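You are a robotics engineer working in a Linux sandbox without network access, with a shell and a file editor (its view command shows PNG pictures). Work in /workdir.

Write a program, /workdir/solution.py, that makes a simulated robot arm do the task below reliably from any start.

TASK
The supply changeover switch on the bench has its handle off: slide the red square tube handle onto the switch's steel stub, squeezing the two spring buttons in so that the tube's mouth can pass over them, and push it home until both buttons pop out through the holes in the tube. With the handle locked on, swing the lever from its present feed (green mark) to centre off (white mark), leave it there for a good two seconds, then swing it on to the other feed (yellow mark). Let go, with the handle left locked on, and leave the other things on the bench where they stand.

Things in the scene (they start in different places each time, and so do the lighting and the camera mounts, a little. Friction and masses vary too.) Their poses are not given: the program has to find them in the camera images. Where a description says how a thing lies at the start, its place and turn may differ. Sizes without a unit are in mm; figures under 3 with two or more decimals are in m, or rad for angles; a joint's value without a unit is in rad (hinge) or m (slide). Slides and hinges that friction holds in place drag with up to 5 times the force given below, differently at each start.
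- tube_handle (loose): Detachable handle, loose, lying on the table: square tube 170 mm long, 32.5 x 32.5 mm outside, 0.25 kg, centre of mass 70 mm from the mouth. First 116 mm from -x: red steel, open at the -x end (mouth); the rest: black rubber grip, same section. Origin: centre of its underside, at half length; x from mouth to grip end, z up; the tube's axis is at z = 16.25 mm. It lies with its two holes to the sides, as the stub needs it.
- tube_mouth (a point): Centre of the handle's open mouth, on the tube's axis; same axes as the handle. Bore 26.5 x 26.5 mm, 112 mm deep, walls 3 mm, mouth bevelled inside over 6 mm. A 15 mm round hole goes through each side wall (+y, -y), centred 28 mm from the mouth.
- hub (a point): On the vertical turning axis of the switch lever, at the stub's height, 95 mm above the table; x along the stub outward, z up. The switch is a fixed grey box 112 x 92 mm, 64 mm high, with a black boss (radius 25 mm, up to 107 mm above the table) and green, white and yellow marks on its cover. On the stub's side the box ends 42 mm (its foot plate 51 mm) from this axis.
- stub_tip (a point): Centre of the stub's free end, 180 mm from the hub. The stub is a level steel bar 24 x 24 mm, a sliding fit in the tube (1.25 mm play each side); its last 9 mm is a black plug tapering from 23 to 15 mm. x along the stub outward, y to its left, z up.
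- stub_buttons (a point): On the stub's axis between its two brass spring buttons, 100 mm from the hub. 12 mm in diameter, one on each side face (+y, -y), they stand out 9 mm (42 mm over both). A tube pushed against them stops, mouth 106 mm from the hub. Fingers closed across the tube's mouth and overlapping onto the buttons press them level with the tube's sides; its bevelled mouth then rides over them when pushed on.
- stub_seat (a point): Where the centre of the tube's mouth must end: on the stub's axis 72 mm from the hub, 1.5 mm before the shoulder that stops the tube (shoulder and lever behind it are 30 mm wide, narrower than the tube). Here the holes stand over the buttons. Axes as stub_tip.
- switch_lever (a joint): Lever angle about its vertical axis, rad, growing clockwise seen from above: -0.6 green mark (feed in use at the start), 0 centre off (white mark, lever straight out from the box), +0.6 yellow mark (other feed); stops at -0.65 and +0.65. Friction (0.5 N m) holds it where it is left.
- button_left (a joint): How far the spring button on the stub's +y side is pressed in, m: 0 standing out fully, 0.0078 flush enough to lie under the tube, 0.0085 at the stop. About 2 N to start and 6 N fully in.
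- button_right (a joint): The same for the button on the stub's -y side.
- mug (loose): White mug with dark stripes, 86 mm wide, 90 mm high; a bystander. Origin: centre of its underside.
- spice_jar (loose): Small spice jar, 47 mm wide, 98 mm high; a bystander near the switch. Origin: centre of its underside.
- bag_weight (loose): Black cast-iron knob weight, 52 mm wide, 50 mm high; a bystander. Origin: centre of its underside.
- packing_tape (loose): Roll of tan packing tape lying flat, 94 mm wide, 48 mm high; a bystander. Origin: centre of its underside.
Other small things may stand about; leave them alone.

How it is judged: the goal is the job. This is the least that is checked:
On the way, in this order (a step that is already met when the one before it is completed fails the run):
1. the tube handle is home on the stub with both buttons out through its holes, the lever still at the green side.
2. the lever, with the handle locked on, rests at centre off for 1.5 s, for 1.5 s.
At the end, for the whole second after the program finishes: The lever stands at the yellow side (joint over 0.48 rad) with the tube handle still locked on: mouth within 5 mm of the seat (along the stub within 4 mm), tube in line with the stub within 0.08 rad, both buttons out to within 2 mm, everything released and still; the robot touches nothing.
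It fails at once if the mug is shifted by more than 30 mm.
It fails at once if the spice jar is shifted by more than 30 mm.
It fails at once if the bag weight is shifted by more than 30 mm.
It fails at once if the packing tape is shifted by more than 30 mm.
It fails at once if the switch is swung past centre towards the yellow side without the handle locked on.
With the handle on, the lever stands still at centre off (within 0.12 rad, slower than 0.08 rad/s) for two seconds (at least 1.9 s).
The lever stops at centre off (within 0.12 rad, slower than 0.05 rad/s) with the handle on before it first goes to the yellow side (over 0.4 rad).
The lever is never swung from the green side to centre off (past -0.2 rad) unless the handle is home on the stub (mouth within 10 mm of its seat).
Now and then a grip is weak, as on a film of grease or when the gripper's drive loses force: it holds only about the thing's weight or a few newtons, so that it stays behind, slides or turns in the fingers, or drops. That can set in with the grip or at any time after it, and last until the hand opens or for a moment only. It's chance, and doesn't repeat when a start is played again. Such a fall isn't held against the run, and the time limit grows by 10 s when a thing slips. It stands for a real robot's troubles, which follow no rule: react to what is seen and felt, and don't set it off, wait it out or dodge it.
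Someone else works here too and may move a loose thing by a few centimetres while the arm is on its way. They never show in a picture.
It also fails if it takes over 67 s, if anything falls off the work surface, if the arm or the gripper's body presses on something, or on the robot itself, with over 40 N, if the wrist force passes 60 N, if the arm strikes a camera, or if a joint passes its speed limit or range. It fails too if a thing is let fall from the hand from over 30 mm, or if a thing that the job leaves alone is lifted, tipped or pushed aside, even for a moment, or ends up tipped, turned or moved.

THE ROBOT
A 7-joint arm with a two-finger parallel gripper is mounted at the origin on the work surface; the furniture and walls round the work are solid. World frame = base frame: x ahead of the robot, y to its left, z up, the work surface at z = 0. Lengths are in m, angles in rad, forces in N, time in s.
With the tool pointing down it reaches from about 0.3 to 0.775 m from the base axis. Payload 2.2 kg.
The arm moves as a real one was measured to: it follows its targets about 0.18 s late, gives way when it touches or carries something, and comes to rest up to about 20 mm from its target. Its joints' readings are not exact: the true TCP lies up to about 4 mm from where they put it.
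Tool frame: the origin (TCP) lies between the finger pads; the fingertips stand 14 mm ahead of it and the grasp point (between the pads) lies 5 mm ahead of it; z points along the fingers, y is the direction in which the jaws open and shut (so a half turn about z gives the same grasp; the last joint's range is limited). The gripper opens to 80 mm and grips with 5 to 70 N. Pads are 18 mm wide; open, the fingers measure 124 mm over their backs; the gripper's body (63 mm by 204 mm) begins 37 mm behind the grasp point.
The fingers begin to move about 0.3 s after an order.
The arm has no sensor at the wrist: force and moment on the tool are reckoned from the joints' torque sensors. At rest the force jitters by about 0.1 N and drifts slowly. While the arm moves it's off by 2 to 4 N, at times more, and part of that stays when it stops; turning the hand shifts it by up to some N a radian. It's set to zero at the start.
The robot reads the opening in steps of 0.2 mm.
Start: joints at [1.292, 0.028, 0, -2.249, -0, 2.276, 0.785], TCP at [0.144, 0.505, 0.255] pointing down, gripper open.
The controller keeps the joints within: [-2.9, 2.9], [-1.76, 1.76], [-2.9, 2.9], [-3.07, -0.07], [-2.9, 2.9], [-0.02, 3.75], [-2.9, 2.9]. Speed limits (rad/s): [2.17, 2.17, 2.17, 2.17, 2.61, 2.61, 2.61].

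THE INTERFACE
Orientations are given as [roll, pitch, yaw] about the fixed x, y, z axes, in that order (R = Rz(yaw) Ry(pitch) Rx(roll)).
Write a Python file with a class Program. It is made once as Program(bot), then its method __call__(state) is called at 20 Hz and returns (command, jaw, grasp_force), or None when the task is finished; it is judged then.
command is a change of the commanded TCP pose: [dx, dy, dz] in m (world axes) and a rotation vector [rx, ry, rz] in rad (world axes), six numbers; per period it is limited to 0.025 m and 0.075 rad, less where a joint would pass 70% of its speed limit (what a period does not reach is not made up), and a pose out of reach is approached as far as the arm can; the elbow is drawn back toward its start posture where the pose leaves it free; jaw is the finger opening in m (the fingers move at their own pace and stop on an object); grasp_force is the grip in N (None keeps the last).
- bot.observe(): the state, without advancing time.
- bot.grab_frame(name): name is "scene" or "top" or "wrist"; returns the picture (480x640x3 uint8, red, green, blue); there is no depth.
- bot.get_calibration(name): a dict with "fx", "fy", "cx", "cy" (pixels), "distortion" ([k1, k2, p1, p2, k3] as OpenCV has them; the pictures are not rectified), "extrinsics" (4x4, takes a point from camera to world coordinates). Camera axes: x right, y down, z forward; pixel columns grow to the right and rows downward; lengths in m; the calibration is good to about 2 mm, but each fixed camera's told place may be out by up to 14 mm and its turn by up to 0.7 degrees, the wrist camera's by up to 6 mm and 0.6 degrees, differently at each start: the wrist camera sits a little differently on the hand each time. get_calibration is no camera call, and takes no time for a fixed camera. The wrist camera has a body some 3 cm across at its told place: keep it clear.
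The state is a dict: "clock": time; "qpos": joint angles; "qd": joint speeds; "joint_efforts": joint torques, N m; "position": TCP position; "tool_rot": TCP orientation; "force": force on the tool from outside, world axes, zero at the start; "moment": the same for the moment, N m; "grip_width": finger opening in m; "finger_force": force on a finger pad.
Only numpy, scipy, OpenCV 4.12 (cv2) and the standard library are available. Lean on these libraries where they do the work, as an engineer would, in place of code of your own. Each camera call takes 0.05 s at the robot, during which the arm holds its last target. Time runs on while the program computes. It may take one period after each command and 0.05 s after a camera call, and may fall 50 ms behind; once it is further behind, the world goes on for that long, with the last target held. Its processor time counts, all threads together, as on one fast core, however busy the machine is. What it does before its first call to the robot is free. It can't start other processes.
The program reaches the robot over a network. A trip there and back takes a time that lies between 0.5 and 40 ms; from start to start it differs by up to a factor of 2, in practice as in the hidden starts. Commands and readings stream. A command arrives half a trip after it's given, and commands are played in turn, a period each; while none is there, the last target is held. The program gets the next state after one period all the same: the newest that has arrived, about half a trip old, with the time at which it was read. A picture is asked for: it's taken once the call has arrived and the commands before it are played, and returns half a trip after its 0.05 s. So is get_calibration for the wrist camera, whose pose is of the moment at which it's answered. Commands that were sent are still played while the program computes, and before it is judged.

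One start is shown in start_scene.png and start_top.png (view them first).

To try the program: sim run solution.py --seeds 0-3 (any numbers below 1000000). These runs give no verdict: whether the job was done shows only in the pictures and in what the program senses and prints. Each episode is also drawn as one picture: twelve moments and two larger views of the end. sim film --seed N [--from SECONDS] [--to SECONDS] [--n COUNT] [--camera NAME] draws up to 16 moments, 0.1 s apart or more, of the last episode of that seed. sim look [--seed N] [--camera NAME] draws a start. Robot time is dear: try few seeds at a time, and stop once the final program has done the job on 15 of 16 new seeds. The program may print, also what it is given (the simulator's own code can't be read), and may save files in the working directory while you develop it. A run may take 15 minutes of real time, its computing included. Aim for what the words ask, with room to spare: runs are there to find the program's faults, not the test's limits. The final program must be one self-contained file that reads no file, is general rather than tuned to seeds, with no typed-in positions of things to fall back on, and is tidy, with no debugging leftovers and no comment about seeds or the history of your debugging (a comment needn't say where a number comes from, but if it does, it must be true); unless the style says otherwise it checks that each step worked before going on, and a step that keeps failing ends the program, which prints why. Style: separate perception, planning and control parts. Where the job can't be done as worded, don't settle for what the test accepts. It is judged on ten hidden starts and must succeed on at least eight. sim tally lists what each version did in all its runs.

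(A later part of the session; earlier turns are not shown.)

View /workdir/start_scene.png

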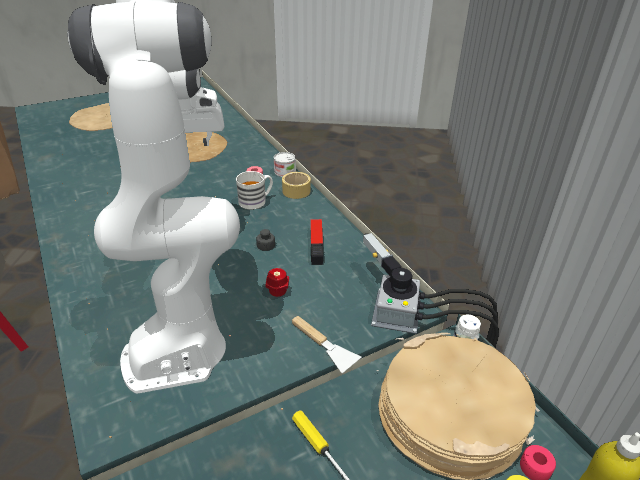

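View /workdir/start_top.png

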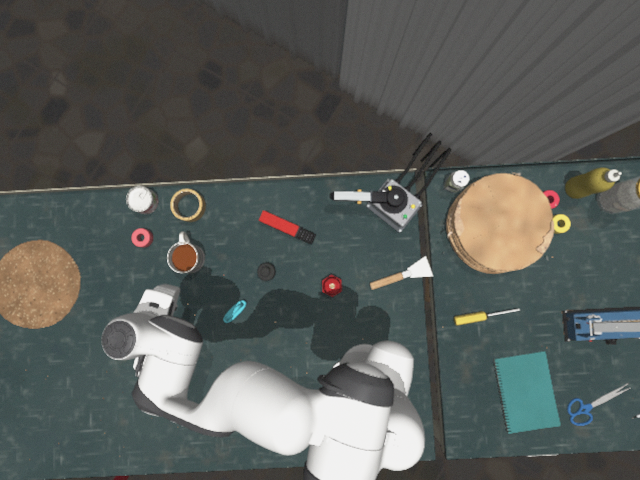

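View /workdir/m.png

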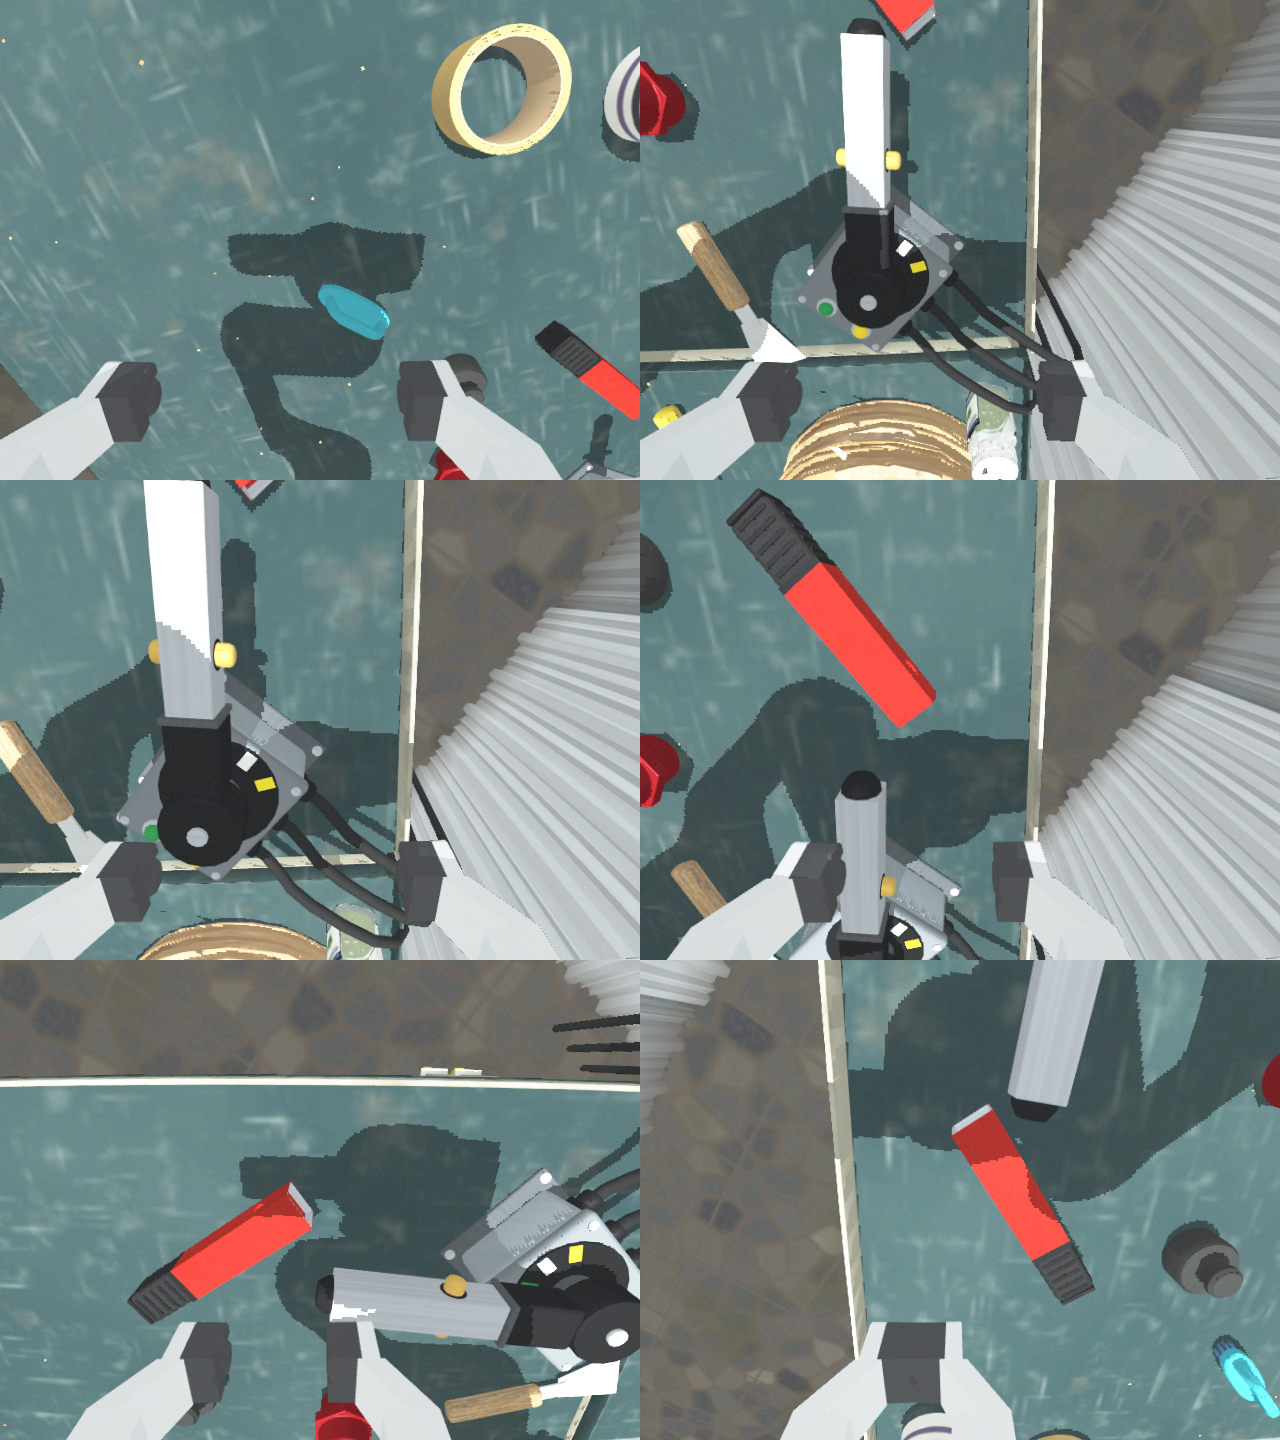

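```bash
cd /workdir; cat > a2.py <<'E'
import pickle,numpy as np,cv2
log,fr=pickle.load(open('d/p1.pkl','rb'))
w=[f for f in fr if f[0]=='wrist']
z=lambda a,k:cv2.resize(a[...,::-1],None,fx=k,fy=k,interpolation=cv2.INTER_NEAREST)
a=z(w[0][1][340:460,70:190],5);b=z(w[0][1][340:460,380:500],5)
c=z(w[1][1][0:360,140:340],3)[:1080]; 
top=[f for f in fr if f[0]=='top'][0][1]
d=z(top[170:320,250:450],4)
cv2.imwrite('m.png',np.hstack([np.vstack([a,b])[:1200],np.vstack([c,np.zeros((120,600,3),np.uint8)]),np.vstack([d,z(w[4][1][200:350,300:500],4)])]))
E
python3 a2.py
```

View /workdir/m.png

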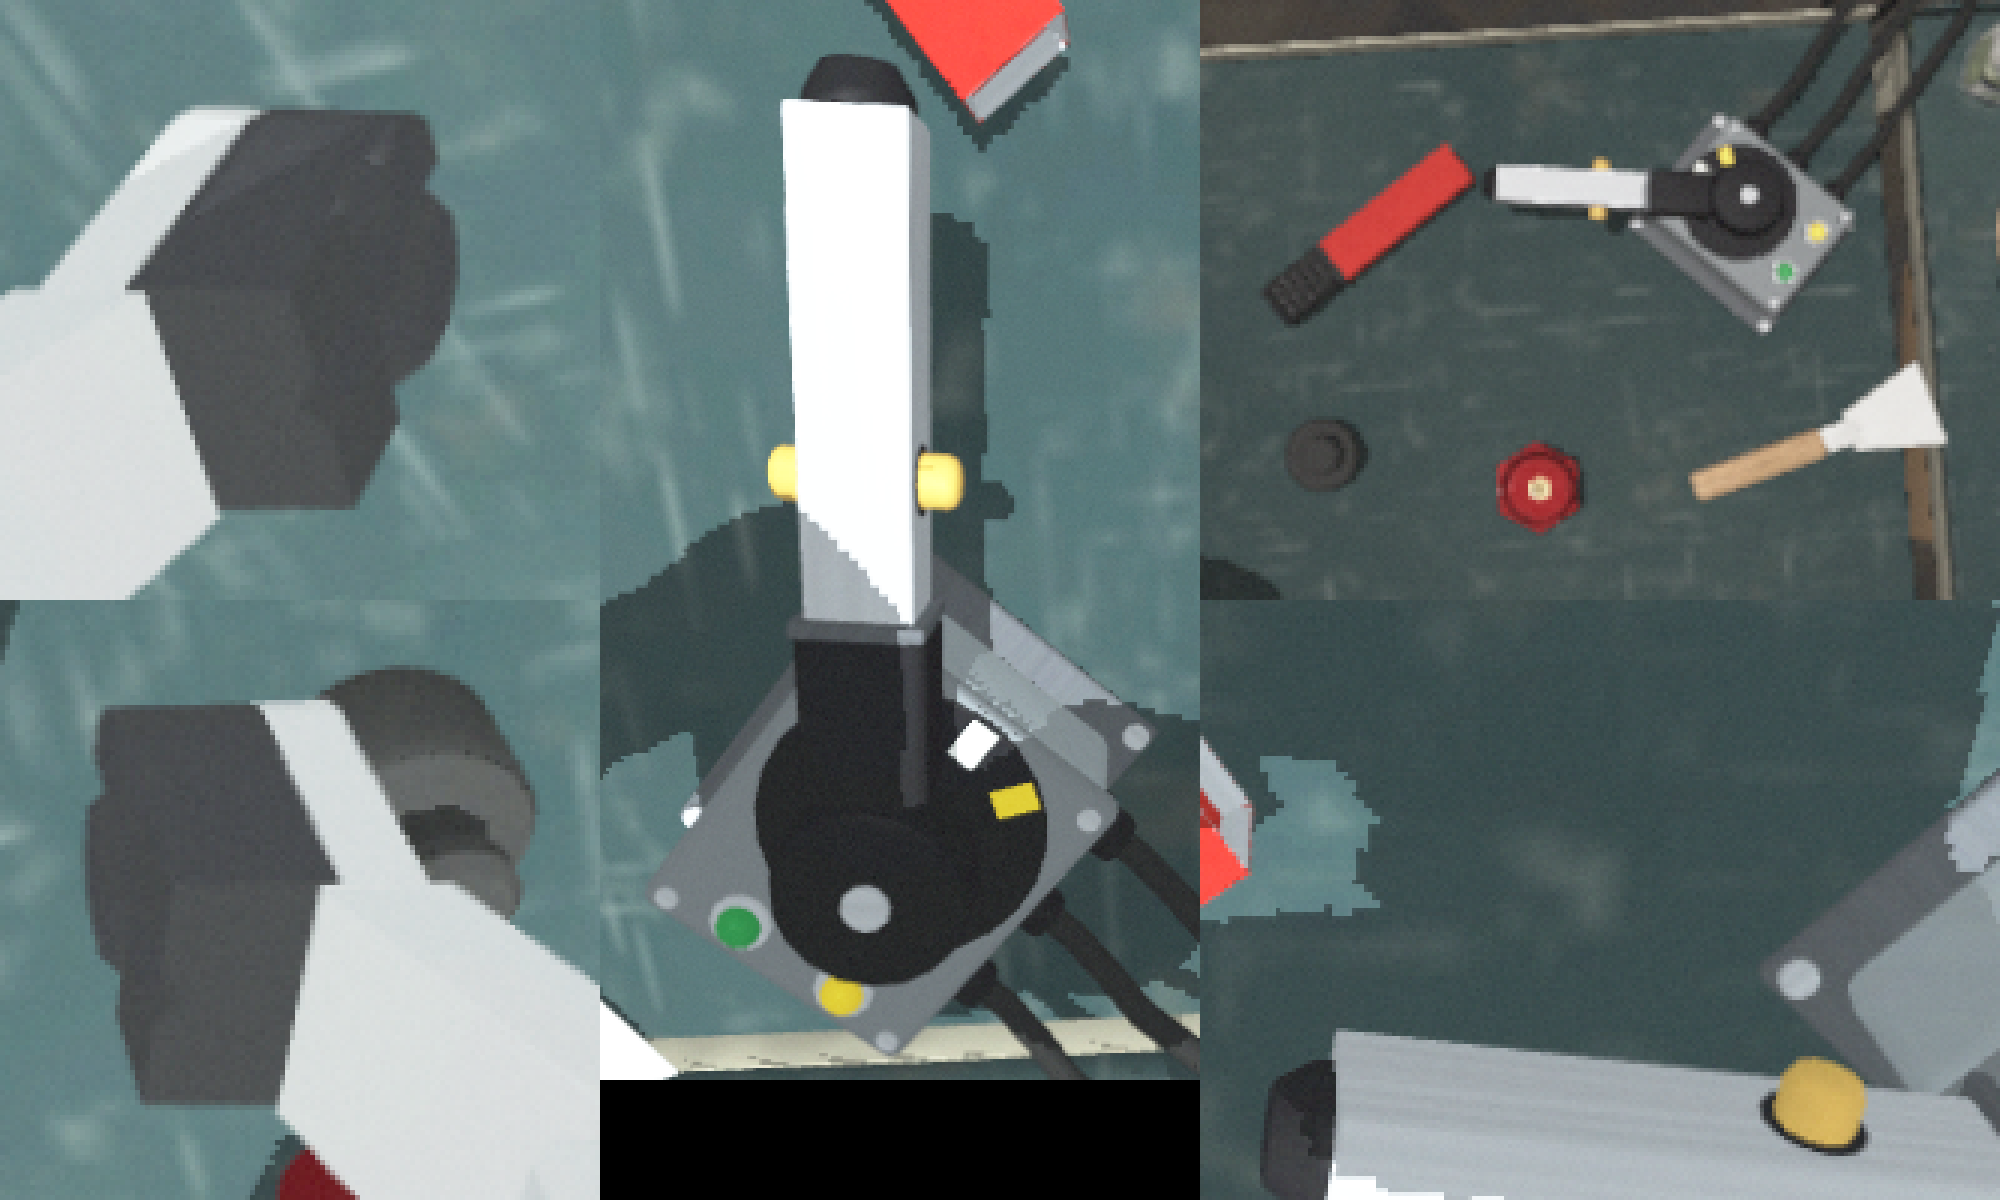

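```bash
cd /workdir; for s in $(seq 48 119); do f=$(sim look --seed $s --camera top | awk '{print $2}'); mv $f top/$s.png; done; cat > a3.py <<'E'
import cv2,numpy as np
ims=[]
S=[]
for i in range(120):
    a=cv2.imread(f'top/{i}.png')[130:350,100:480].astype(np.float32)
    t=np.median(a[70:200,80:300].reshape(-1,3),0); S.append(t)
S=np.array(S); print(S.min(0),S.max(0)); c=(S[:,1]-S[:,2])/S[:,1]; print(np.sort(c).round(2))
o=list(np.argsort(c)[:5])+list(np.argsort(S[:,1])[:2])+[np.argmax(S[:,1]),14,20,23,25]; print(o)
for i in o:
    a=cv2.imread(f'top/{i}.png')[130:350,100:480]; f=cv2.GaussianBlur(a.astype(np.float32),(0,0),1)
    ch=((f[...,1]+f[...,0])/2-f[...,2])/(f.mean(2)+5); m=np.median(ch[70:200,80:300])
    ims.append(np.hstack([a,cv2.cvtColor(np.clip(ch/m*128,0,255).astype(np.uint8),cv2.COLOR_GRAY2BGR)]))
cv2.imwrite('m.png',np.vstack([np.hstack(ims[j:j+2]) for j in range(0,12,2)]))
E
python3 a3.py
```

View /workdir/m.png

```text
[76. 78. 64.] [ 99. 100.  84.]
[0.12 0.12 0.13 0.13 0.13 0.13 0.14 0.14 0.14 0.14 0.14 0.14 0.14 0.14
 0.14 0.14 0.14 0.14 0.14 0.14 0.14 0.14 0.15 0.15 0.15 0.15 0.15 0.15
 0.15 0.15 0.15 0.15 0.15 0.15 0.15 0.15 0.15 0.15 0.15 0.15 0.15 0.15
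 0.15 0.15 0.15 0.16 0.16 0.16 0.16 0.16 0.16 0.16 0.16 0.16 0.16 0.16
 0.16 0.16 0.16 0.16 0.16 0.16 0.16 0.16 0.16 0.16 0.16 0.16 0.16 0.17
 0.17 0.17 0.17 0.17 0.17 0.17 0.17 0.17 0.17 0.17 0.17 0.17 0.17 0.17
 0.17 0.17 0.17 0.17 0.17 0.17 0.17 0.17 0.17 0.17 0.17 0.17 0.17 0.17
 0.17 0.17 0.17 0.17 0.18 0.18 0.18 0.18 0.18 0.18 0.18 0.18 0.18 0.18
 0.18 0.18 0.18 0.18 0.19 0.19 0.2  0.2 ]
[np.int64(34), np.int64(100), np.int64(71), np.int64(17), np.int64(54), np.int64(23), np.int64(52), np.int64(20), 14, 20, 23, 25]
```

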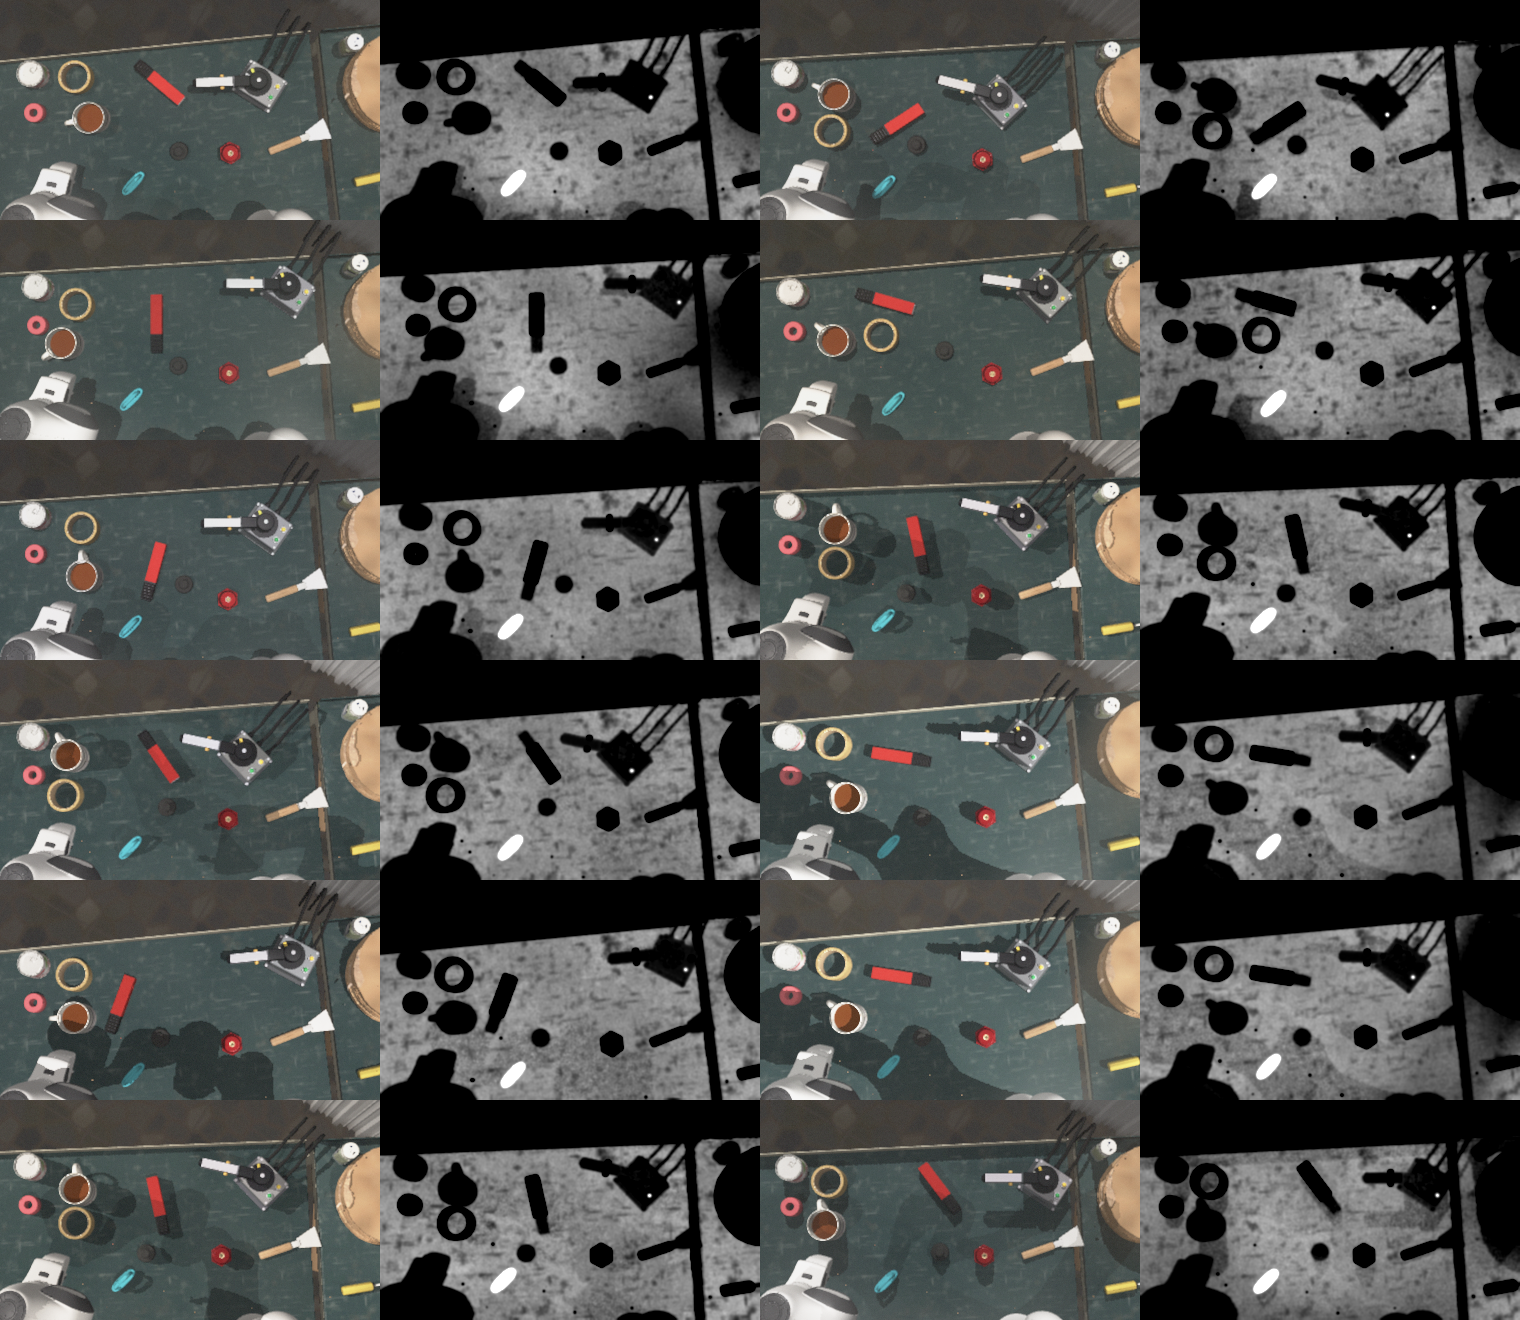

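```bash
cd /workdir; mkdir -p src; cat > src/a_head.py <<'E'
"""Fit the tube handle onto the changeover switch, then throw it green -> off -> yellow.

Parts: geometry, perception, planning, control, and the task that ties them together.

A pose is the array (x, y, z, yaw, pitch).  Every frame has z up when its pitch is zero:
  hand    origin at the TCP, x toward the wrist camera, y along the jaws
  tube    origin at the centre of the mouth, x toward the rubber grip
  switch  origin at the hub, x along the stub outward
"""
from collections import deque, namedtuple

import cv2
import numpy as np
from scipy.ndimage import map_coordinates
from scipy.optimize import least_squares
from scipy.spatial.transform import Rotation

cv2.setNumThreads(1)

# =============================================================================== geometry

X, Y, Z, YAW, PITCH = range(5)

TUBE_LENGTH, TUBE_RED, TUBE_HALF, TUBE_BALANCE, TUBE_HOLES = 0.170, 0.116, 0.01625, 0.070, 0.028
STUB_HEIGHT, STUB_HALF = 0.095, 0.012
# Distances from the hub along the stub.
R_TIP, R_STEEL_END, R_BLOCKED, R_BUTTONS, R_SEAT, R_SHOULDER = 0.180, 0.171, 0.106, 0.100, 0.072, 0.0705
BUTTON_REACH = 0.021
LEVER_THROW = 0.6               # from one mark to the next, clockwise seen from above
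JAW_OPEN = 0.080
GRASP_POINT = 0.005             # how far the middle of the pads lies below the TCP
HAND_TO_TOOL = np.diag([1.0, -1.0, -1.0])


class Failure(Exception):
    """A step cannot be completed; the message says why."""


def pose(x=0.0, y=0.0, z=0.0, yaw=0.0, pitch=0.0):
    return np.array([x, y, z, yaw, pitch], float)


def wrap(angle):
    return (angle + np.pi) % (2 * np.pi) - np.pi


def matrix(p):
    """The 4x4 transform of a pose."""
    cy, sy, cp, sp = np.cos(p[YAW]), np.sin(p[YAW]), np.cos(p[PITCH]), np.sin(p[PITCH])
    return np.array([[cy * cp, -sy, cy * sp, p[X]],
                     [sy * cp, cy, sy * sp, p[Y]],
                     [-sp, 0.0, cp, p[Z]],
                     [0.0, 0.0, 0.0, 1.0]])


def pose_of(t):
    """The pose of a 4x4 transform, leaving out its roll."""
    return pose(*t[:3, 3], np.arctan2(t[1, 0], t[0, 0]), -np.arcsin(t[2, 0]))


def compose(frame, local):
    return pose_of(matrix(frame) @ matrix(local))


def inverse(p):
    return pose_of(np.linalg.inv(matrix(p)))


def relative(frame, p):
    return pose_of(np.linalg.solve(matrix(frame), matrix(p)))


def transform(t, points):
    return points @ t[:3, :3].T + t[:3, 3]


def at_height(p, z):
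    return pose(p[X], p[Y], z, p[YAW], p[PITCH])


E
cat > src/b_view.py <<'E'
# ============================================================================= perception

class View:
    """An undistorted picture with the pose of the camera that took it."""

    def __init__(self, image, calibration, camera):
        c = calibration
        self.k = np.array([[c["fx"], 0, c["cx"]], [0, c["fy"], c["cy"]], [0, 0, 1]])
        self.rgb = cv2.undistort(image, self.k, np.asarray(c["distortion"], float)).astype(np.float32)
        self.camera = np.array(camera, float)

    def projection(self):
        return self.k @ np.linalg.inv(self.camera)[:3]

    def project(self, points):
        m = self.projection()
        h = points @ m[:, :3].T + m[:, 3]
        return h[:, :2] / h[:, 2:]

    def plan_view(self, layer, grid, z, outside=0.0):
        """Resample a layer of the picture onto a grid in the level plane at height z."""
        to_world = np.array([[grid.step, 0, grid.x0], [0, grid.step, grid.y0], [0, 0, z], [0, 0, 1]])
        return cv2.warpPerspective(layer, self.projection() @ to_world, (grid.nx, grid.ny),
                                   flags=cv2.INTER_LINEAR | cv2.WARP_INVERSE_MAP, borderValue=outside)

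    def redness(self):
        """1 on red paint, lit or shaded, 0 on anything that is not red."""
        r, g, b = cv2.split(self.rgb)
        return np.clip(((r - np.maximum(g, b)) / (r + 20) - 0.1) / 0.35, 0, 1)

    def whiteness(self):
        return self.rgb.min(axis=2) / 255

    def bench_likeness(self):
        """About 1 on the blue-green bench top, lit or shaded, 0 or less on grey and warm things."""
        r, g, b = cv2.split(cv2.GaussianBlur(self.rgb, (0, 0), 0.8))
        tint = ((g + b) / 2 - r) / ((r + g + b) / 3 + 5)
        sample = tint[::4, ::4]
        return tint / np.median(np.append(sample[sample > 0.06], 0.15))


class Grid(namedtuple("Grid", "x0 y0 step nx ny")):
    """Square cells in a level plane: columns along x, rows along y."""

    @classmethod
    def around(cls, x, y, half_x, half_y, step):
        return cls(x - half_x, y - half_y, step, int(2 * half_x / step) + 1, int(2 * half_y / step) + 1)

    def cells(self, points):
        return (points[..., :2] - [self.x0, self.y0]) / self.step

    def draw(self, frame, x0, x1, y0, y1):
        """How far each cell is covered by a rectangle given in a frame."""
        corners = np.array([[x0, y0, 0], [x1, y0, 0], [x1, y1, 0], [x0, y1, 0]], float)
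        polygon = self.cells(transform(matrix(frame), corners)) * 4 + 1.5
        fine = np.zeros((self.ny * 4, self.nx * 4), np.uint8)
        cv2.fillConvexPoly(fine, np.round(polygon * 16).astype(np.int32), 255, shift=4)
        return cv2.resize(fine, (self.nx, self.ny), interpolation=cv2.INTER_AREA).astype(np.float32) / 255


BENCH = Grid.around(0.45, 0.05, 0.40, 0.65, 0.005)
ALL_YAWS = np.radians(np.arange(-180, 180, 5))


def match_template(layers, template, grid, yaws):
    """Best place and heading of a template of weighted rectangles (layer, weight, x0, x1, y0, y1)."""
    radius = max(np.hypot(max(abs(x0), abs(x1)), max(abs(y0), abs(y1))) for _, _, x0, x1, y0, y1 in template)
    half = int(radius / grid.step) + 1
    stencil = Grid(-half * grid.step, -half * grid.step, grid.step, 2 * half + 1, 2 * half + 1)
    kernels = np.zeros((len(layers), stencil.ny, stencil.nx), np.float32)
    for layer, weight, *rectangle in template:
        cover = stencil.draw(pose(), *rectangle)
        kernels[layer] += weight * cover / cover.sum()
    best_score, best = -np.inf, None
    for yaw in yaws:
        turn = cv2.getRotationMatrix2D((half, half), -np.degrees(yaw), 1)
        scores = sum(cv2.filter2D(layer, -1, cv2.warpAffine(kernel, turn, kernel.shape),
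                                  borderType=cv2.BORDER_CONSTANT) for layer, kernel in zip(layers, kernels))
        _, score, _, (col, row) = cv2.minMaxLoc(scores)
        if score > best_score:
            best_score, best = score, pose(grid.x0 + col * grid.step, grid.y0 + row * grid.step, 0, yaw)
    return best, best_score


Edge = namedtuple("Edge", "points along outward")   # the layer's value falls in the outward direction


def line(start, end, outward, count):
    start, end = np.array(start, float), np.array(end, float)
    along = (end - start) / np.linalg.norm(end - start)
    return Edge(np.linspace(start, end, count), np.tile(along, (count, 1)), np.tile(outward, (count, 1)))


def circle(centre, radius, count):
    angle = np.linspace(0, 2 * np.pi, count, endpoint=False)
    outward = np.c_[np.cos(angle), np.sin(angle), np.zeros(count)]
    return Edge(centre + radius * outward, np.cross([0, 0, 1], outward), outward)


def bar_outline(x0, x1, half, eye, count):
    """The two long edges that bound a square bar along x, as seen from the point eye."""
    edges = []
    for side in (1, -1):
        z = -half if side * eye[Y] > half else half
        edges.append(line((x0, side * half, z), (x1, side * half, z), (0, side, 0), count))
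    return edges


def seek_steps(layer, pixels, normals, reach, contrast):
    """The sharpest fall of the layer along each normal: its offset in pixels, and whether there is one."""
    offsets = np.arange(-reach - 2, reach + 3)
    track = (pixels[:, None] + offsets[None, :, None] * normals[:, None]).astype(np.float32)
    profile = cv2.remap(layer, track[..., 0], track[..., 1], cv2.INTER_LINEAR, borderMode=cv2.BORDER_REPLICATE)
    fall = profile[:, :-2] - profile[:, 2:]
    peak = fall[:, 1:-1].argmax(axis=1) + 1
    before, top, after = (np.maximum(fall[np.arange(len(peak)), peak + i], 0) for i in (-1, 0, 1))
    return offsets[peak + 1] + (after - before) / (before + top + after + 1e-6), top > contrast


def fit_edges(view, layer, model, guess, spread, reaches, contrast):
    """Refine a pose so that the model's edges lie on steps in the layer.

    model(eye) gives the edges seen from a point in the model's frame; spread is the prior
    uncertainty of each pose element; reaches are the search distances, in pixels, of successive
    rounds.  Returns the pose and, for each edge, the share of its points that were matched.
    """
    fitted, spread = guess.copy(), np.asarray(spread)
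    for reach in reaches:
        t = matrix(fitted)
        edges = model(transform(np.linalg.inv(t), view.camera[:3, 3]))
        points, along, outward = (np.vstack(part) for part in zip(*edges))
        pixels = view.project(transform(t, points))
        tangents = view.project(transform(t, points + 1e-3 * along)) - pixels
        normals = tangents[:, ::-1] * [1, -1] / np.linalg.norm(tangents, axis=1, keepdims=True)
        leaving = view.project(transform(t, points + 1e-3 * outward)) - pixels
        normals *= np.sign(np.sum(normals * leaving, axis=1, keepdims=True))
        offsets, found = seek_steps(layer, pixels, normals, reach, contrast)
        found &= np.all((pixels > 2) & (pixels < np.array(layer.shape[::-1]) - 3), axis=1)
        targets = pixels + offsets[:, None] * normals
        scale = max(reach / 6, 0.6)

        def errors(p):
            return np.sum((view.project(transform(matrix(p), points)) - targets) * normals, axis=1)

        def residuals(u):
            e = errors(guess + u * spread)[found] / scale
            return np.r_[np.sign(e) * scale * np.sqrt(np.log1p(e * e)), 0.5 * u]

        solution = least_squares(residuals, (fitted - guess) / spread, method="lm", max_nfev=120, ftol=1e-4)
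        fitted = guess + solution.x * spread
    matched = found & (np.abs(errors(fitted)) < 1.5)
    ends = np.cumsum([len(edge.points) for edge in edges])[:-1]
    return fitted, np.array([part.mean() for part in np.split(matched, ends)])


E
cat src/a_head.py src/b_view.py > lib.py
cat > a4.py <<'E'
from lib import *
import pickle
np.set_printoptions(precision=2,suppress=True,linewidth=200)
log,fr=pickle.load(open('d/p1.pkl','rb'))
w=[f for f in fr if f[0]=='wrist']
def hand(st):
    T=np.eye(4);T[:3,:3]=Rotation.from_euler('xyz',st['tool_rot']).as_matrix()@HAND_TO_TOOL;T[:3,3]=st['position'];return T
M=np.linalg.inv(hand(w[0][3]))@w[0][2]['extrinsics'];print(M[:3,3]*1e3)
V=[View(f[1],f[2],M) for f in w]; W=[f[3]['grip_width'] for f in w];print(W)
z=lambda a,k:cv2.resize(a[...,::-1].astype(np.uint8),None,fx=k,fy=k,interpolation=cv2.INTER_CUBIC)
def fingers(wd,t1=.008,t2=.0072,h=.009):
    E=[]
    for s in (1,-1):
        E.append(line((h,s*(wd/2+t1),-.012),(h,s*(wd/2+t1),.002),(0,-s,0),14))
        E.append(line((h-.002,s*(wd/2+t2),.004),(-h+.002,s*(wd/2+t2),.004),(0,-s,0),14))
    return E
out=[]
for i in (0,1,3,4,5):
    v=V[i]
    p,sh=fit_edges(v,v.whiteness(),lambda e:fingers(W[i]),pose(),[.005,.005,.005,1e-5,1e-5],(28,10,4,3),.15)
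    print(W[i],p*1e3,sh)
    im=z(v.rgb[330:470,60:520],4)
    h=.009
    P=np.vstack([e.points for e in fingers(W[i])]+[[[h,s*W[i]/2,-.014],[h,s*W[i]/2,.004],[-h,s*W[i]/2,.004],[-h,s*(W[i]/2+.0072),.004]] for s in (1,-1)])
    for u in v.project(transform(matrix(p),P)): cv2.circle(im,(int((u[0]-60+.5)*4),int((u[1]-330+.5)*4)),2,(0,0,255),-1)
    out.append(im)
cv2.imwrite('m.png',np.vstack([out[0],out[3],out[4]]))
E
python3 a4.py
```

View /workdir/m.png

```text
[ 81.48 -15.75  78.66]
[0.08058499999999999, 0.079904, 0.079904, 0.04994, 0.032461, 0.000454, 0.000454]
0.08058499999999999 [-1.63 -2.6   3.8   0.   -0.  ] [0.86 1.   0.93 1.  ]
0.079904 [-1.49 -2.62  3.93  0.    0.  ] [0.86 1.   0.71 1.  ]
0.04994 [-0.72 -2.86  4.32  0.   -0.  ] [0.86 1.   0.86 1.  ]
0.032461 [ 0.06 -2.98  4.78 -0.   -0.  ] [0.79 1.   0.86 1.  ]
0.000454 [ 4.09 -3.61  8.27 -0.   -0.  ] [0.71 1.   0.   1.  ]
```

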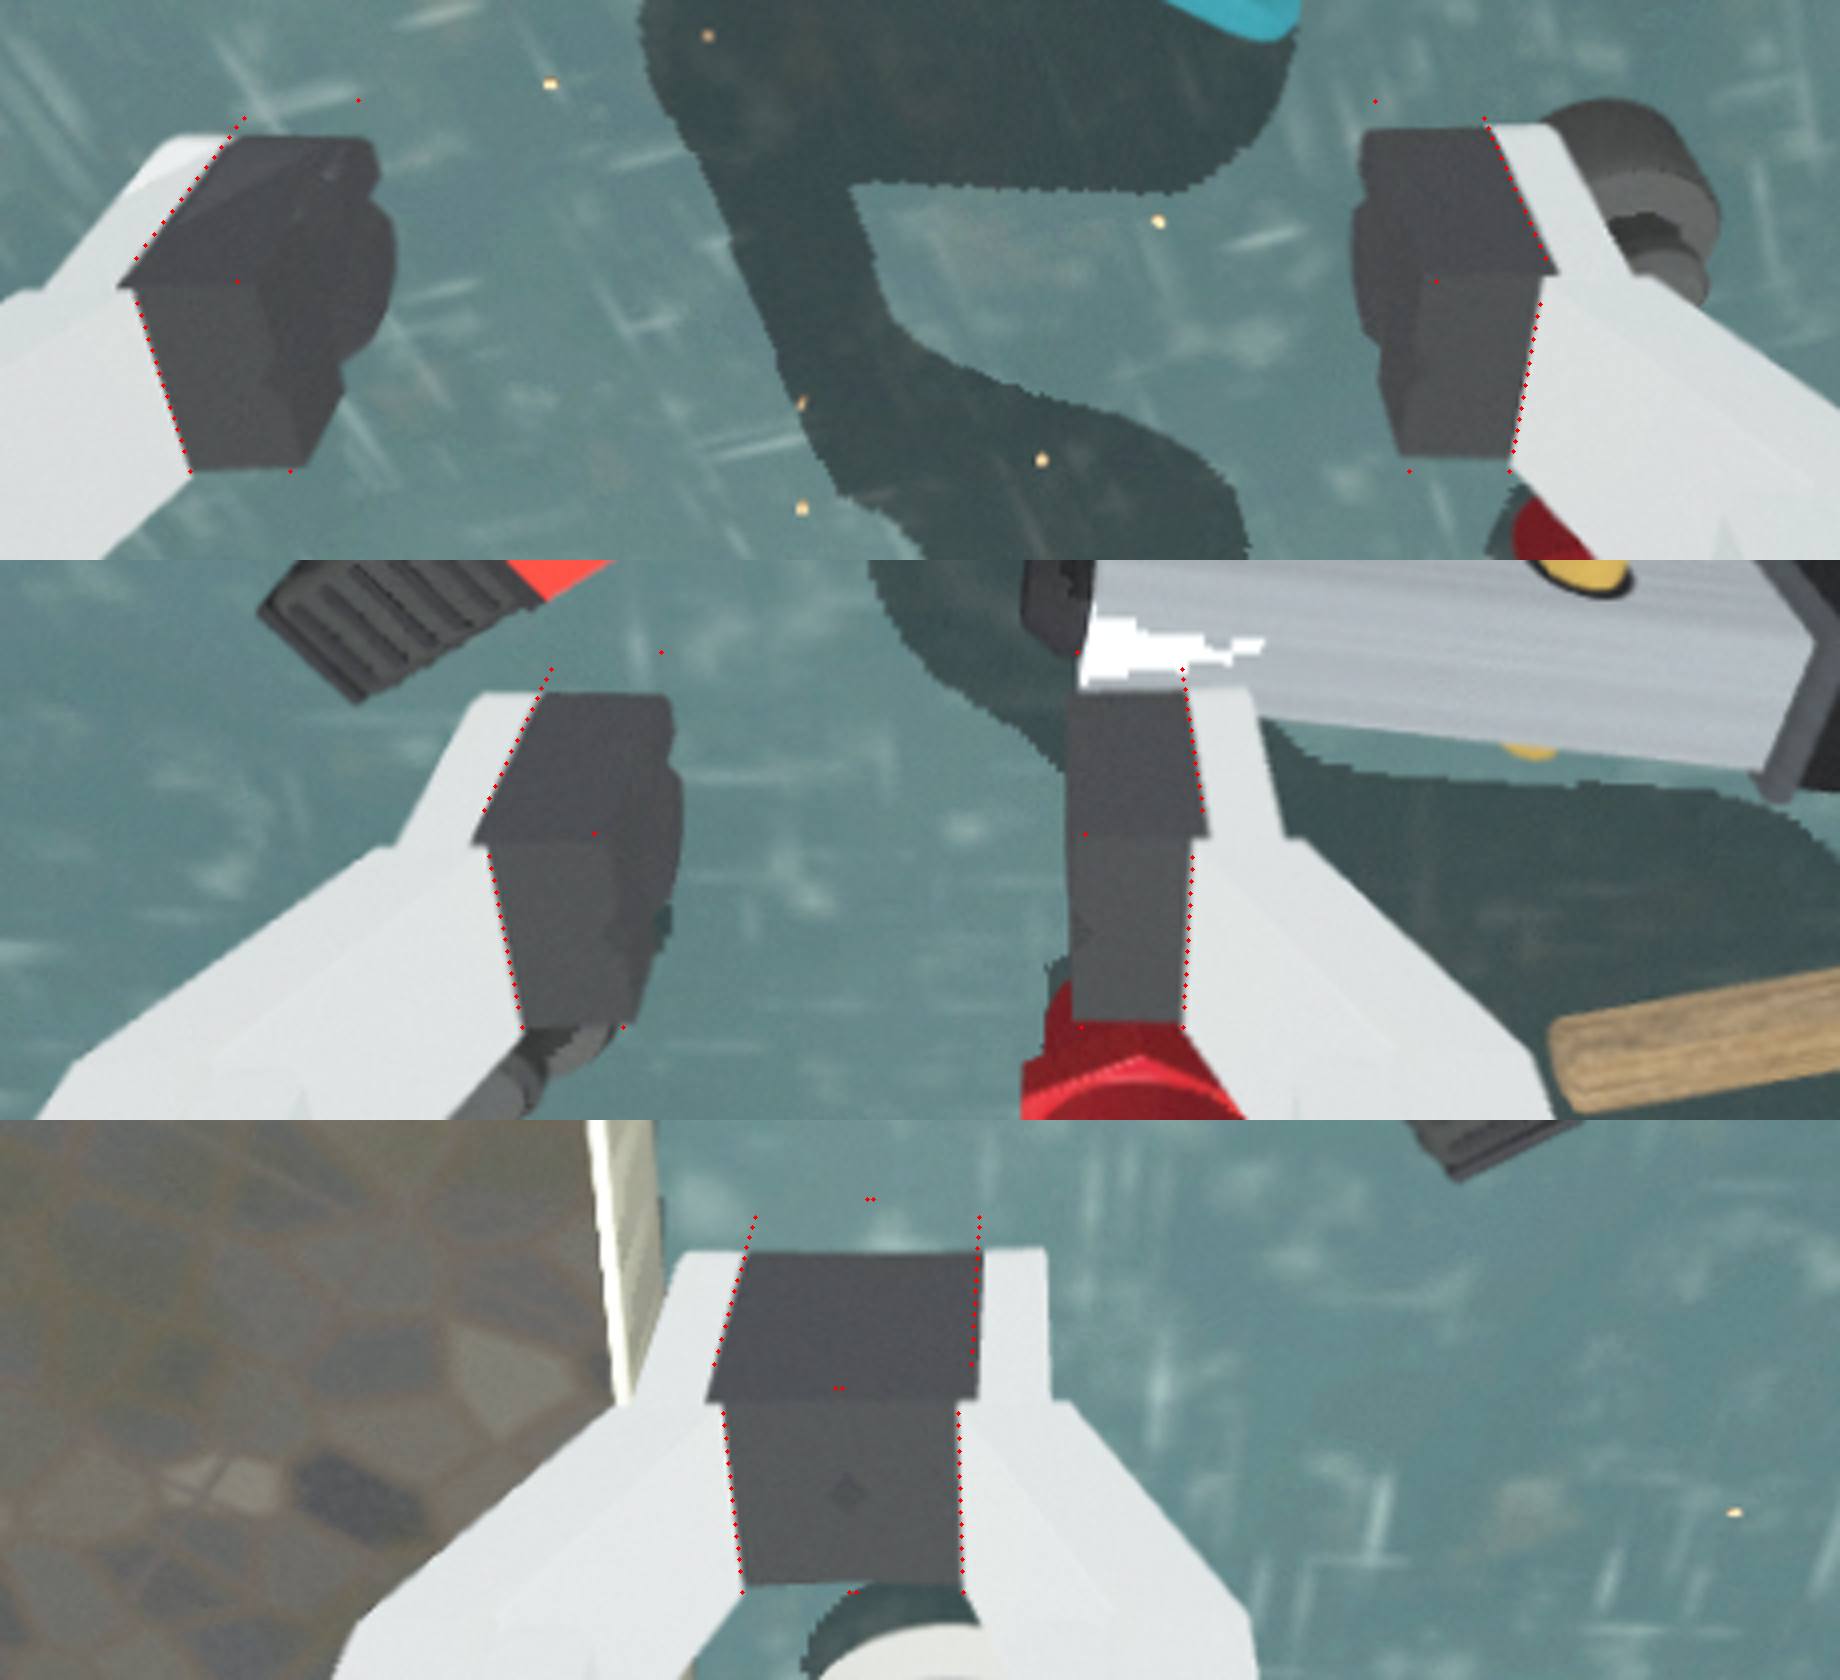

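```bash
cd /workdir; cat > a5.py <<'E'
exec(open('a4.py').read().split('def fingers')[0])
obs={.0799:([(232,137),(118,288),(134,289),(192,472)],[(1488,127),(1559,273),(1543,275),(1512,458)],0),
.03246:([(545,693),(472,845),(488,846),(523,1025)],[(1186,689),(1211,836),(1193,839),(1183,1021)],560),
.00045:([(748,1253),(706,1402),(723,1403),(744,1585)],[(985,1250),(978,1399),(959,1401),(964,1581)],1120)}
def res(x):
    P=x[:12].reshape(4,3)*1e-3; R=Rotation.from_rotvec(x[13:16]*1e-2).as_matrix(); r=[]
    for wd,(L,Rr,o) in obs.items():
        for s,px in ((1,L),(-1,Rr)):
            Q=P.copy();Q[:,1]=s*(wd/2+Q[:,1]); Q=Q@R.T+[0,x[12]*1e-3,0]
            r.append(V[0].project(Q)-((np.array(px)-[0,o])/4-.5+[60,330]))
    return np.r_[np.ravel(r),x[14]]
s=least_squares(res,np.r_[9,8,-14,9,8,4,9,7,4,-9,7,4,0,0,0,0.]);print(s.x[:12].reshape(4,3),s.x[12:],np.abs(s.fun).max())
# switch, several views
def stub(eye,zs):
    return bar_outline(.112,.168,STUB_HALF,eye,25)+bar_outline(.076,.088,STUB_HALF,eye,6)+[line((R_STEEL_END,-.009,STUB_HALF),(R_STEEL_END,.009,STUB_HALF),(1,0,0),12),circle(np.array([0,0,zs]),.005,16)]
dt=np.array([-.002,-.0025,.0035])
for i in (1,2,3,4):
    Mi=M.copy();Mi[:3,3]-=dt
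    v=View(w[i][1],w[i][2],hand(w[i][3])@Mi)
    for zs in (.012,.015):
        p,sh=fit_edges(v,v.whiteness(),lambda e:stub(e,zs),pose(.463,-.033,.095,1.57),[.01,.01,.004,.05,1e-5],(30,15,6,3),.06)
        print(i,zs,p*1e3,sh)
E
python3 a5.py
```

```text
[ 81.48 -15.75  78.66]
[0.08058499999999999, 0.079904, 0.079904, 0.04994, 0.032461, 0.000454, 0.000454]
[[  6.25   8.94  -8.03]
 [  6.56   8.95   6.93]
 [  6.73   7.69   7.24]
 [-10.52   7.69   7.26]] [-2.73  1.15  0.    0.13] 0.8879298710107264
1 0.012 [ 425.56  -36.77   50.55 1491.02    0.  ] [1. 1. 1. 1. 1. 0.]
1 0.015 [ 425.52  -36.73   50.29 1491.1     0.  ] [1. 1. 1. 1. 1. 0.]
2 0.012 [ 435.12  -74.17   90.01 1496.35    0.  ] [1.   0.76 0.   0.   0.   0.25]
2 0.015 [ 435.37  -71.36   90.19 1496.09    0.  ] [1.   0.76 0.   0.   0.   0.31]
3 0.012 [ 434.2   -41.19   91.67 1493.17    0.  ] [0.52 1.   0.5  0.   0.67 0.  ]
3 0.015 [ 434.2   -41.19   91.67 1493.17    0.  ] [0.52 1.   0.5  0.   0.67 0.  ]
4 0.012 [ 435.27  -38.99   94.67 1494.63    0.  ] [0.56 1.   1.   0.83 1.   0.56]
4 0.015 [ 434.19  -39.31   91.55 1501.52    0.  ] [0.56 1.   1.   0.83 1.   0.44]
```

```bash
cd /workdir; cat > a6.py <<'E'
exec(open('a4.py').read().split('def fingers')[0])
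def fingers(wd):
    E=[]
    for s in (1,-1):
        E.append(line((.0086,s*(wd/2+.00895),-.009),(.0086,s*(wd/2+.00895),.002),(0,-s,0),14))
        E.append(line((.007,s*(wd/2+.0077),.004),(-.007,s*(wd/2+.0077),.004),(0,-s,0),14))
    return E
for i in (0,1,3,4):
    v=V[i]
    p,sh=fit_edges(v,v.whiteness(),lambda e:fingers(min(W[i],.08)),pose(),[.005,.005,.005,1e-5,1e-5],(28,10,4,3),.15)
    print(W[i],p*1e3,sh)
    if i==0: dt=p[:3]
def stub(eye,zs):
    return bar_outline(.112,.168,STUB_HALF,eye,25)+bar_outline(.076,.088,STUB_HALF,eye,6)+[line((R_STEEL_END,-.009,STUB_HALF),(R_STEEL_END,.009,STUB_HALF),(1,0,0),12),circle(np.array([0,0,zs]),.005,16)]
out=[]
for i in (1,2,3,4):
    Mi=M.copy();Mi[:3,3]-=dt
    v=View(w[i][1],w[i][2],hand(w[i][3])@Mi)
    for zs in (.016,.012,.014):
        p,sh=fit_edges(v,v.whiteness(),lambda e:stub(e,zs),pose(.435,-.039,.095,1.495),[.01,.01,.004,.05,1e-5],(10,6,3),.06)
        print(i,zs,p*1e3,sh)
    im=z(v.rgb,2)
    P=np.vstack([e.points for e in stub(transform(np.linalg.inv(matrix(p)),v.camera[:3,3]),zs)]+[[[.1,.021,0],[.1,-.021,0],[R_SHOULDER,0,.012],[.18,0,0]]])
    for u in v.project(transform(matrix(p),P)): cv2.circle(im,(int((u[0]+.5)*2),int((u[1]+.5)*2)),2,(0,0,255),-1)
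    out.append(im[:,300:700] if i<4 else im[:,600:])
cv2.imwrite('m.png',np.hstack(out))
# lag model
t=np.array([l[0]['clock'] for l in log]);P=np.array([l[0]['position'] for l in log]);C=np.array([l[1] for l in log])
E
python3 a6.py
```

View /workdir/m.png

```text
[ 81.48 -15.75  78.66]
[0.08058499999999999, 0.079904, 0.079904, 0.04994, 0.032461, 0.000454, 0.000454]
0.08058499999999999 [-2.09 -2.55  3.5   0.   -0.  ] [1. 1. 1. 1.]
0.079904 [-2.38 -2.5   3.2   0.   -0.  ] [1. 1. 1. 1.]
0.04994 [-2.32 -2.59  3.18  0.   -0.  ] [1. 1. 1. 1.]
0.032461 [-2.18 -2.63  3.23  0.   -0.  ] [1. 1. 1. 1.]
1 0.016 [ 423.55  -68.18   53.06 1490.21    0.  ] [1.   1.   0.5  1.   0.   0.44]
1 0.012 [ 423.73  -68.45   53.24 1491.16    0.  ] [1.   1.   0.33 0.83 0.   0.38]
1 0.014 [ 423.78  -67.96   53.04 1491.66    0.  ] [1.   1.   0.5  1.   0.   0.31]
2 0.016 [ 421.97  -69.71   62.66 1492.4     0.  ] [1.   0.08 0.   0.17 0.   0.44]
2 0.012 [ 415.09  -80.49   46.37 1503.9     0.  ] [1.   0.8  0.   0.17 0.   0.38]
2 0.014 [ 422.    -71.4    63.62 1490.71    0.  ] [1.   0.04 0.   0.33 0.   0.44]
3 0.016 [ 433.91  -41.42   91.26 1492.58    0.  ] [0.52 1.   0.5  0.   0.67 0.  ]
3 0.012 [ 433.91  -41.42   91.26 1492.58    0.  ] [0.52 1.   0.5  0.   0.67 0.  ]
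3 0.014 [ 433.91  -41.42   91.26 1492.58    0.  ] [0.52 1.   0.5  0.   0.67 0.  ]
4 0.016 [ 433.52  -39.29   90.86 1499.57    0.  ] [0.6  1.   1.   0.83 1.   0.31]
4 0.012 [ 435.34  -38.92   94.87 1493.82    0.  ] [0.56 1.   1.   0.83 1.   0.56]
4 0.014 [ 434.66  -39.19   92.54 1499.21    0.  ] [0.56 1.   1.   0.83 1.   0.56]
```

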